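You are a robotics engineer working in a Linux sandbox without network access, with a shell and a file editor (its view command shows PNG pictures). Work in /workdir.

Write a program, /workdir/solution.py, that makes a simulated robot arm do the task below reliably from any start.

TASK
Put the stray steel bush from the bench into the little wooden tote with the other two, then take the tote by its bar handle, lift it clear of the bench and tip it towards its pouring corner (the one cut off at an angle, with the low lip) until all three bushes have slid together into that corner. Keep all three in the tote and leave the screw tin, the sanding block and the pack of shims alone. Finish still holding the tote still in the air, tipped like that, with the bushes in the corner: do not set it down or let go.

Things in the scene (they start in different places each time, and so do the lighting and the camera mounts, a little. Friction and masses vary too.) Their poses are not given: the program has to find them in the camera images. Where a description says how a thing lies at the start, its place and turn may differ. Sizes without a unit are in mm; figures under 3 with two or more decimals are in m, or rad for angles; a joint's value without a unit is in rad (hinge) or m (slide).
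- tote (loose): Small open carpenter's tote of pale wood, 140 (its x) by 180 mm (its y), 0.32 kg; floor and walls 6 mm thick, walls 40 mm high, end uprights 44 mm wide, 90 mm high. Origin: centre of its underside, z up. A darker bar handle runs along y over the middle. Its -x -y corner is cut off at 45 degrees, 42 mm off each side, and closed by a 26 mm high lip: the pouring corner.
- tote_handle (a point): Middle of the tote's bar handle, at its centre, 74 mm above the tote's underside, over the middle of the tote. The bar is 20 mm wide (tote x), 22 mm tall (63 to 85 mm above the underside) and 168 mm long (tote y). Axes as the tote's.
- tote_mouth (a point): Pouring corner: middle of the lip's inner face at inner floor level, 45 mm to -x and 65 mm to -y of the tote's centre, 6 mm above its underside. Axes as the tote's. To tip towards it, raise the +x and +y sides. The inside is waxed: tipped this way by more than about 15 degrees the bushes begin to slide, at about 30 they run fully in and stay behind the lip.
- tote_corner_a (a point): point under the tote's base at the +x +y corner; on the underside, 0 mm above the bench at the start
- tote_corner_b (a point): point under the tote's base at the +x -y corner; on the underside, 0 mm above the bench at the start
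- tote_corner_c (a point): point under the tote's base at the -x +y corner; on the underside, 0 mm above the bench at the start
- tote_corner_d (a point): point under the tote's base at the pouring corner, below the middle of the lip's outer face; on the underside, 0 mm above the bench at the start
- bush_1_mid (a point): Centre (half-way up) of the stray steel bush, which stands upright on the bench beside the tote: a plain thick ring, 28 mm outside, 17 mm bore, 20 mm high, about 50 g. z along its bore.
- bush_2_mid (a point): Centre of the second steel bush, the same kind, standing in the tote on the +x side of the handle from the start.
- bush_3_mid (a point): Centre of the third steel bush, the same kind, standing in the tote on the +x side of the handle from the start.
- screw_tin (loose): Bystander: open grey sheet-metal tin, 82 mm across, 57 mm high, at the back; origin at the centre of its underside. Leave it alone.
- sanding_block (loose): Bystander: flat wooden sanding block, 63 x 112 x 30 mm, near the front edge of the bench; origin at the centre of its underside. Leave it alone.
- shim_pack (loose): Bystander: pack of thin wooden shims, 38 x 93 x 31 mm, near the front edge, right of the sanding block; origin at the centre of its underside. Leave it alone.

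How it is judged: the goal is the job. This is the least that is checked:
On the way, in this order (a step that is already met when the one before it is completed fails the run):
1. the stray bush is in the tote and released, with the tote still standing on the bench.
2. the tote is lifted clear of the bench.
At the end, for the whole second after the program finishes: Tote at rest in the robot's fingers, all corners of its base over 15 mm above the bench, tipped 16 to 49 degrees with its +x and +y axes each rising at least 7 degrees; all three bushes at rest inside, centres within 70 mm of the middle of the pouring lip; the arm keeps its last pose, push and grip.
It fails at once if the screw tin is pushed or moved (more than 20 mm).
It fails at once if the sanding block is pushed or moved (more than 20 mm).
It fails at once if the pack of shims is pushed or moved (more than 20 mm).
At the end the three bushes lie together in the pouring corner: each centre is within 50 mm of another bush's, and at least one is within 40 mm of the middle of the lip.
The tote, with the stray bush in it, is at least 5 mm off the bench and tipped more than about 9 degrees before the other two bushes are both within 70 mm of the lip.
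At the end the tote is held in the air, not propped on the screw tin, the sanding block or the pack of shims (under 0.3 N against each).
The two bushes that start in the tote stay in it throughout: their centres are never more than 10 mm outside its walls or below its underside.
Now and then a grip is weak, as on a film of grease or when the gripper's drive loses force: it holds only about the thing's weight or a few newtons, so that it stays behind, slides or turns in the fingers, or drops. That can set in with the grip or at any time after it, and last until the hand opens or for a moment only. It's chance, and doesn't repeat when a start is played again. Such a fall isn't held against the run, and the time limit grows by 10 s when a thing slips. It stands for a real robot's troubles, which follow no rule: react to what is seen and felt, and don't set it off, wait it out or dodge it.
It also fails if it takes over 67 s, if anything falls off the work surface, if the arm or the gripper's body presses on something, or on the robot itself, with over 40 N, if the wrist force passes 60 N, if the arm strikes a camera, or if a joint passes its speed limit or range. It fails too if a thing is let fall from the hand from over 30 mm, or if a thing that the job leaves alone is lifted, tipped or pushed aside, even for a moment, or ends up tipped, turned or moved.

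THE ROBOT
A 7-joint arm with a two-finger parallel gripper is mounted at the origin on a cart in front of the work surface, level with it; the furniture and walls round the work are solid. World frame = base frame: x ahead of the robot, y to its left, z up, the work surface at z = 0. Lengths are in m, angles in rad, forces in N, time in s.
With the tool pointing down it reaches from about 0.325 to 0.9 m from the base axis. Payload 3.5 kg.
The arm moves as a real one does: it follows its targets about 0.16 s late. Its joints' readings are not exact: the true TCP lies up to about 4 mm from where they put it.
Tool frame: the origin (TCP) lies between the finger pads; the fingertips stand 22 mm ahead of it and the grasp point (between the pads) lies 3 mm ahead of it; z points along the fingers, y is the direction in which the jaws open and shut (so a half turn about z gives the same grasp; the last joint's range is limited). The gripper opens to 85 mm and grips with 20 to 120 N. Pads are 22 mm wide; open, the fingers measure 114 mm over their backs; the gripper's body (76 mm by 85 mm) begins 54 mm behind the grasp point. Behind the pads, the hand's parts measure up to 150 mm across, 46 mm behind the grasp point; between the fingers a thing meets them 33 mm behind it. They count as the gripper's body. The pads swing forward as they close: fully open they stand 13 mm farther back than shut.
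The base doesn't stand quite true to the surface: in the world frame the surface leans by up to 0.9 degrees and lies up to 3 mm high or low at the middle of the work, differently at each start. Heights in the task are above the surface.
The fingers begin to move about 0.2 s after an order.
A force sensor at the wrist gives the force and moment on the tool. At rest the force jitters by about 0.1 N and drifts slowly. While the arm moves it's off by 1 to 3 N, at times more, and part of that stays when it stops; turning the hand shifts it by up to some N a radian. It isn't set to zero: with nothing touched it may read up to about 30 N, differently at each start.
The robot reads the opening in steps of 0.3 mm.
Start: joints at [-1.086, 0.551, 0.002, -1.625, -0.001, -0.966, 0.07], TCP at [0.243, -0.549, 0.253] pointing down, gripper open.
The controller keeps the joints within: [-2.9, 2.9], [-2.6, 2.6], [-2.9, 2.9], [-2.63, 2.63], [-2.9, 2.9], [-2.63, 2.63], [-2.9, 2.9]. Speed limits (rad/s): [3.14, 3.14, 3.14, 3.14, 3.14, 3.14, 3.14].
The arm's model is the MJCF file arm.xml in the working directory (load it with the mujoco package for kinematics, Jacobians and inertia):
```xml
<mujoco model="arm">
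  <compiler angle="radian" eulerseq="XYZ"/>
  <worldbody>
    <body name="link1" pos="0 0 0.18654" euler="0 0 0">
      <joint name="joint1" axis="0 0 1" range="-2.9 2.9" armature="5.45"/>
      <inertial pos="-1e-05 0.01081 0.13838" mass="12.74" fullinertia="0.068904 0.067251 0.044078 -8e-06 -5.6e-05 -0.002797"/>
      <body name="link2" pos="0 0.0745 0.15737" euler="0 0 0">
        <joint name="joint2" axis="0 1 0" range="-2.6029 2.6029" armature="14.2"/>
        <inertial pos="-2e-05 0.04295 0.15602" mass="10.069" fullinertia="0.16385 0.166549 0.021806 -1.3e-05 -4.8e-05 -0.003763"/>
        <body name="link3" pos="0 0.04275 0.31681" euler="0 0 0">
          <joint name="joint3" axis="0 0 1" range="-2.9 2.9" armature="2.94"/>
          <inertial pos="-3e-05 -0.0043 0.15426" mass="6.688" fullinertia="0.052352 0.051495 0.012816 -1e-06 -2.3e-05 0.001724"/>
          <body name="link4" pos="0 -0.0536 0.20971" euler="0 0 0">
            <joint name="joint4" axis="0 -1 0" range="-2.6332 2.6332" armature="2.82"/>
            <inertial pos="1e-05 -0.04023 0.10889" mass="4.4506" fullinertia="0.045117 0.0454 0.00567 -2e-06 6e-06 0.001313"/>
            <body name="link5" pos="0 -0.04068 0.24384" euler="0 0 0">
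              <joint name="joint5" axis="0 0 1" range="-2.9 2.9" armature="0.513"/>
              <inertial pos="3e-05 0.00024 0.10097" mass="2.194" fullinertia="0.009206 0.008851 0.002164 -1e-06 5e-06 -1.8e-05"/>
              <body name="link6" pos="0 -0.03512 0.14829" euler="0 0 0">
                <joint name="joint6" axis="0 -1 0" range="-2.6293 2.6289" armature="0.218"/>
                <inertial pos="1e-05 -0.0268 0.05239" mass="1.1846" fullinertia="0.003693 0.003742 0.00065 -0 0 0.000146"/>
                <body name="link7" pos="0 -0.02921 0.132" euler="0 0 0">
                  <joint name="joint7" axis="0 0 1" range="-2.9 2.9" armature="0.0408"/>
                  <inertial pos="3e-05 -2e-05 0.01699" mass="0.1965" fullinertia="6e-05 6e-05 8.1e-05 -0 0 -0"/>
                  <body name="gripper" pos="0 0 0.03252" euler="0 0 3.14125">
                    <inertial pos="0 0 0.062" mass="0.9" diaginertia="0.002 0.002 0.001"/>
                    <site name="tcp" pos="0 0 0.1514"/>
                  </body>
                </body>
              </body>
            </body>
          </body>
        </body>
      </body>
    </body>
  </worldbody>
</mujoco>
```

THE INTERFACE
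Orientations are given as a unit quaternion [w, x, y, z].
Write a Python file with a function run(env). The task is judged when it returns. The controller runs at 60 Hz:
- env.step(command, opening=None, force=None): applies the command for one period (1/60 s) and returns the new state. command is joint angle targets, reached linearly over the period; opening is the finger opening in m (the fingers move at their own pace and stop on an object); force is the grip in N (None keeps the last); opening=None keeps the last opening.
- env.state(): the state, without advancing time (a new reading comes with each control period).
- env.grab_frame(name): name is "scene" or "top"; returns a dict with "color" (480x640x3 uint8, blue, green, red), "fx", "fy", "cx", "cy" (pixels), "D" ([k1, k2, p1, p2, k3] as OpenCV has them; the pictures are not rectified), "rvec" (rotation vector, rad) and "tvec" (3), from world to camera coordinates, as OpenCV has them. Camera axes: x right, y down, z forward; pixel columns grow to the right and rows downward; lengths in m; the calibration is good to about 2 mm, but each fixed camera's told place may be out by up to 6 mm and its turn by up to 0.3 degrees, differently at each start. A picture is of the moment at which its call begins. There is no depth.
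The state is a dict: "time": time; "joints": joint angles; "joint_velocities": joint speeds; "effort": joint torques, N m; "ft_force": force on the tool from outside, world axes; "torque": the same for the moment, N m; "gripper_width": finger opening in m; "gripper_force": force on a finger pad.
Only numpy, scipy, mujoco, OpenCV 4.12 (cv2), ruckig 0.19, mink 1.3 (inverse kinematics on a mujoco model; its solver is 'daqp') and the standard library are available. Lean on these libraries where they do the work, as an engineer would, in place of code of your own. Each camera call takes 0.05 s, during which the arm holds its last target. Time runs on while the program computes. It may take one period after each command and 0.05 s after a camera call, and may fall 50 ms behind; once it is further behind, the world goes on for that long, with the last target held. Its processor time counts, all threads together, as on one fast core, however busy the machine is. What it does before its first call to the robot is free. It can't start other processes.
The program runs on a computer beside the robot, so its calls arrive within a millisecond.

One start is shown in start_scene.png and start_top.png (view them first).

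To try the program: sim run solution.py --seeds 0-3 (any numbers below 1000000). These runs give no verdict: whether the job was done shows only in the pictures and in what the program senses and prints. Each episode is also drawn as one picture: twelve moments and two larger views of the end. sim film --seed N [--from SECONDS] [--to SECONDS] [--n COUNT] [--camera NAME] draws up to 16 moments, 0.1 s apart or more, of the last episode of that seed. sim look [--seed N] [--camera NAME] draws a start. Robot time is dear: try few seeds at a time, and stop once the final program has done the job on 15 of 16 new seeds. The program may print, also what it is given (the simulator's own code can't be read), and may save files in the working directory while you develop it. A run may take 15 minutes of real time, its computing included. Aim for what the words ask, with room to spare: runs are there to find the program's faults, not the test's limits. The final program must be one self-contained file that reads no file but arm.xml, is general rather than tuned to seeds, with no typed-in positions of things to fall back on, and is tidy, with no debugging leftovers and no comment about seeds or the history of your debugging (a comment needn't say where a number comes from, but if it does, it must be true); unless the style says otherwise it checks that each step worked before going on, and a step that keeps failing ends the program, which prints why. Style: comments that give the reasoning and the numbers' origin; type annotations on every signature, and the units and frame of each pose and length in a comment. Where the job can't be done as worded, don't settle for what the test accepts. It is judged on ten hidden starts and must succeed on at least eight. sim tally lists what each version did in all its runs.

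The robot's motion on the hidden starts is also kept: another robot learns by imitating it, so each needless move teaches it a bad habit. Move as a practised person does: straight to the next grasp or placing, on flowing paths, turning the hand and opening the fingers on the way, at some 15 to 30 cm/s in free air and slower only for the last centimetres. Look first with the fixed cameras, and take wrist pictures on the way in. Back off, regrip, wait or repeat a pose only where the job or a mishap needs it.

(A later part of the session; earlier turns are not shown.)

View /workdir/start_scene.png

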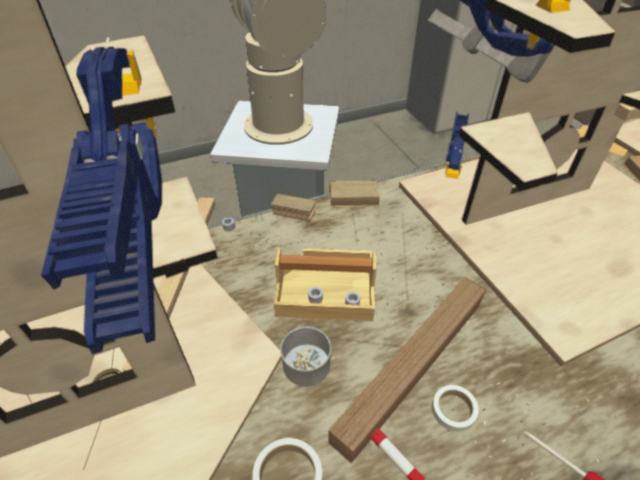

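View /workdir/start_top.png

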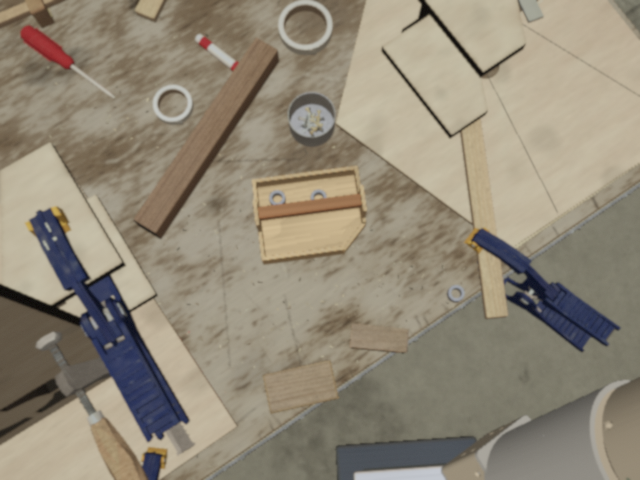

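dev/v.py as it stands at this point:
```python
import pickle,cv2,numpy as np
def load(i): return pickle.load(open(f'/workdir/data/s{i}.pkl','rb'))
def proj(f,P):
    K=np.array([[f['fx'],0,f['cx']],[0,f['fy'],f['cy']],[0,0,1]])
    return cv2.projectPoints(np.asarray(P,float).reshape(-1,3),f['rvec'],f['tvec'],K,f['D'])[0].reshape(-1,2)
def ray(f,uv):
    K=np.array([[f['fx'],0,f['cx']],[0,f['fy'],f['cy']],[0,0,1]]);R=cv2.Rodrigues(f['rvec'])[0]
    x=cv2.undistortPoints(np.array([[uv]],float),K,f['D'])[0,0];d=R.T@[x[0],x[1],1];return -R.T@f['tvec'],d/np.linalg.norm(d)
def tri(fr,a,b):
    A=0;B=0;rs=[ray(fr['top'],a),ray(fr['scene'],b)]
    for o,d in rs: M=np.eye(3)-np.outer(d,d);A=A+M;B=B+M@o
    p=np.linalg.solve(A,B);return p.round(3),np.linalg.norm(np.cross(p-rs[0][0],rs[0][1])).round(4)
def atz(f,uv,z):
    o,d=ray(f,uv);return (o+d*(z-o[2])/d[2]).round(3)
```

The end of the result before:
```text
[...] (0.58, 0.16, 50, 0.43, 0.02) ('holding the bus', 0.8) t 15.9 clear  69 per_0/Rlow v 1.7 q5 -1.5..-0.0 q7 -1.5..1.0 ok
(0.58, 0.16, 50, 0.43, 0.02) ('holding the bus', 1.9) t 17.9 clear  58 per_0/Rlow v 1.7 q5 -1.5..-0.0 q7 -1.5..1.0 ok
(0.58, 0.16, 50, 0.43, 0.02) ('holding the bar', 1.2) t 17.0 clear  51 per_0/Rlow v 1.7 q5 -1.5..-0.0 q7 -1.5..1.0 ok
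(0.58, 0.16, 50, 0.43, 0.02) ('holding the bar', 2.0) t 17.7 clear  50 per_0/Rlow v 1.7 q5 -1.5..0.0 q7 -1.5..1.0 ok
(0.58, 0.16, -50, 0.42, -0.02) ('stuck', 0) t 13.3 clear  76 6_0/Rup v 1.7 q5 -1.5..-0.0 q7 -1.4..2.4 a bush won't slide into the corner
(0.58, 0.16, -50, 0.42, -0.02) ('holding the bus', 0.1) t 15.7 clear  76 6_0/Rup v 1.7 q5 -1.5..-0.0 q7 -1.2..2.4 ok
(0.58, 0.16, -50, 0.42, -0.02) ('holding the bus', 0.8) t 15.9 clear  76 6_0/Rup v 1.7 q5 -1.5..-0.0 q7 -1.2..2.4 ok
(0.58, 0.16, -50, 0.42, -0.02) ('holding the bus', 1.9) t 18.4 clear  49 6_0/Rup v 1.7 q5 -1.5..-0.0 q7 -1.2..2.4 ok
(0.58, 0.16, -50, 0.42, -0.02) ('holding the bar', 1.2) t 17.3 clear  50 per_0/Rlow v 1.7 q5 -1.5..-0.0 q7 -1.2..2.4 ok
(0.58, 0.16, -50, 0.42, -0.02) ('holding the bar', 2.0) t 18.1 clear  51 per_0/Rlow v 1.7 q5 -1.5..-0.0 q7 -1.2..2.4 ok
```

```bash
cd /workdir; python - <<'E'
import sys; sys.path.insert(0,'dev')
from v import *
fr=load(4)[0];T=lambda x,y:(x/3+320,y/3)
for z in(.04,.08): print(z,[atz(fr['top'],T(*p),z)[:2] for p in[(467,738),(495,695),(510,765),(490,730),(520,697),(645,832),(460,400),(500,770),(527,970)]])
ims=[]
for i in(5,12,13,15):
    f=load(i)[0]['scene'];p=proj(f,[.5,-.05,.04])[0].astype(int);im=cv2.resize(f['color'][p[1]-40:p[1]+40,p[0]-40:p[0]+40],None,fx=6,fy=6,interpolation=cv2.INTER_CUBIC)
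    for z in(0,.02,.04,.06,.08,.1):
        q=((proj(f,[.505,-.055,z])[0]-p+40.5)*6).astype(int);cv2.circle(im,tuple(q),3,(0,0,255),-1)
    ims.append(im)
cv2.imwrite('pics/zoom.png',np.hstack(ims))
E
```

View /workdir/pics/zoom.png

```text
0.04 [array([ 0.499, -0.047]), array([ 0.521, -0.064]), array([ 0.483, -0.068]), array([ 0.502, -0.059]), array([ 0.519, -0.077]), array([ 0.441, -0.135]), array([ 0.687, -0.063]), array([ 0.48 , -0.062]), array([ 0.373, -0.065])]
0.08 [array([ 0.492, -0.039]), array([ 0.513, -0.056]), array([ 0.476, -0.06 ]), array([ 0.495, -0.052]), array([ 0.511, -0.069]), array([ 0.436, -0.125]), array([ 0.674, -0.055]), array([ 0.474, -0.054]), array([ 0.37 , -0.057])]
```

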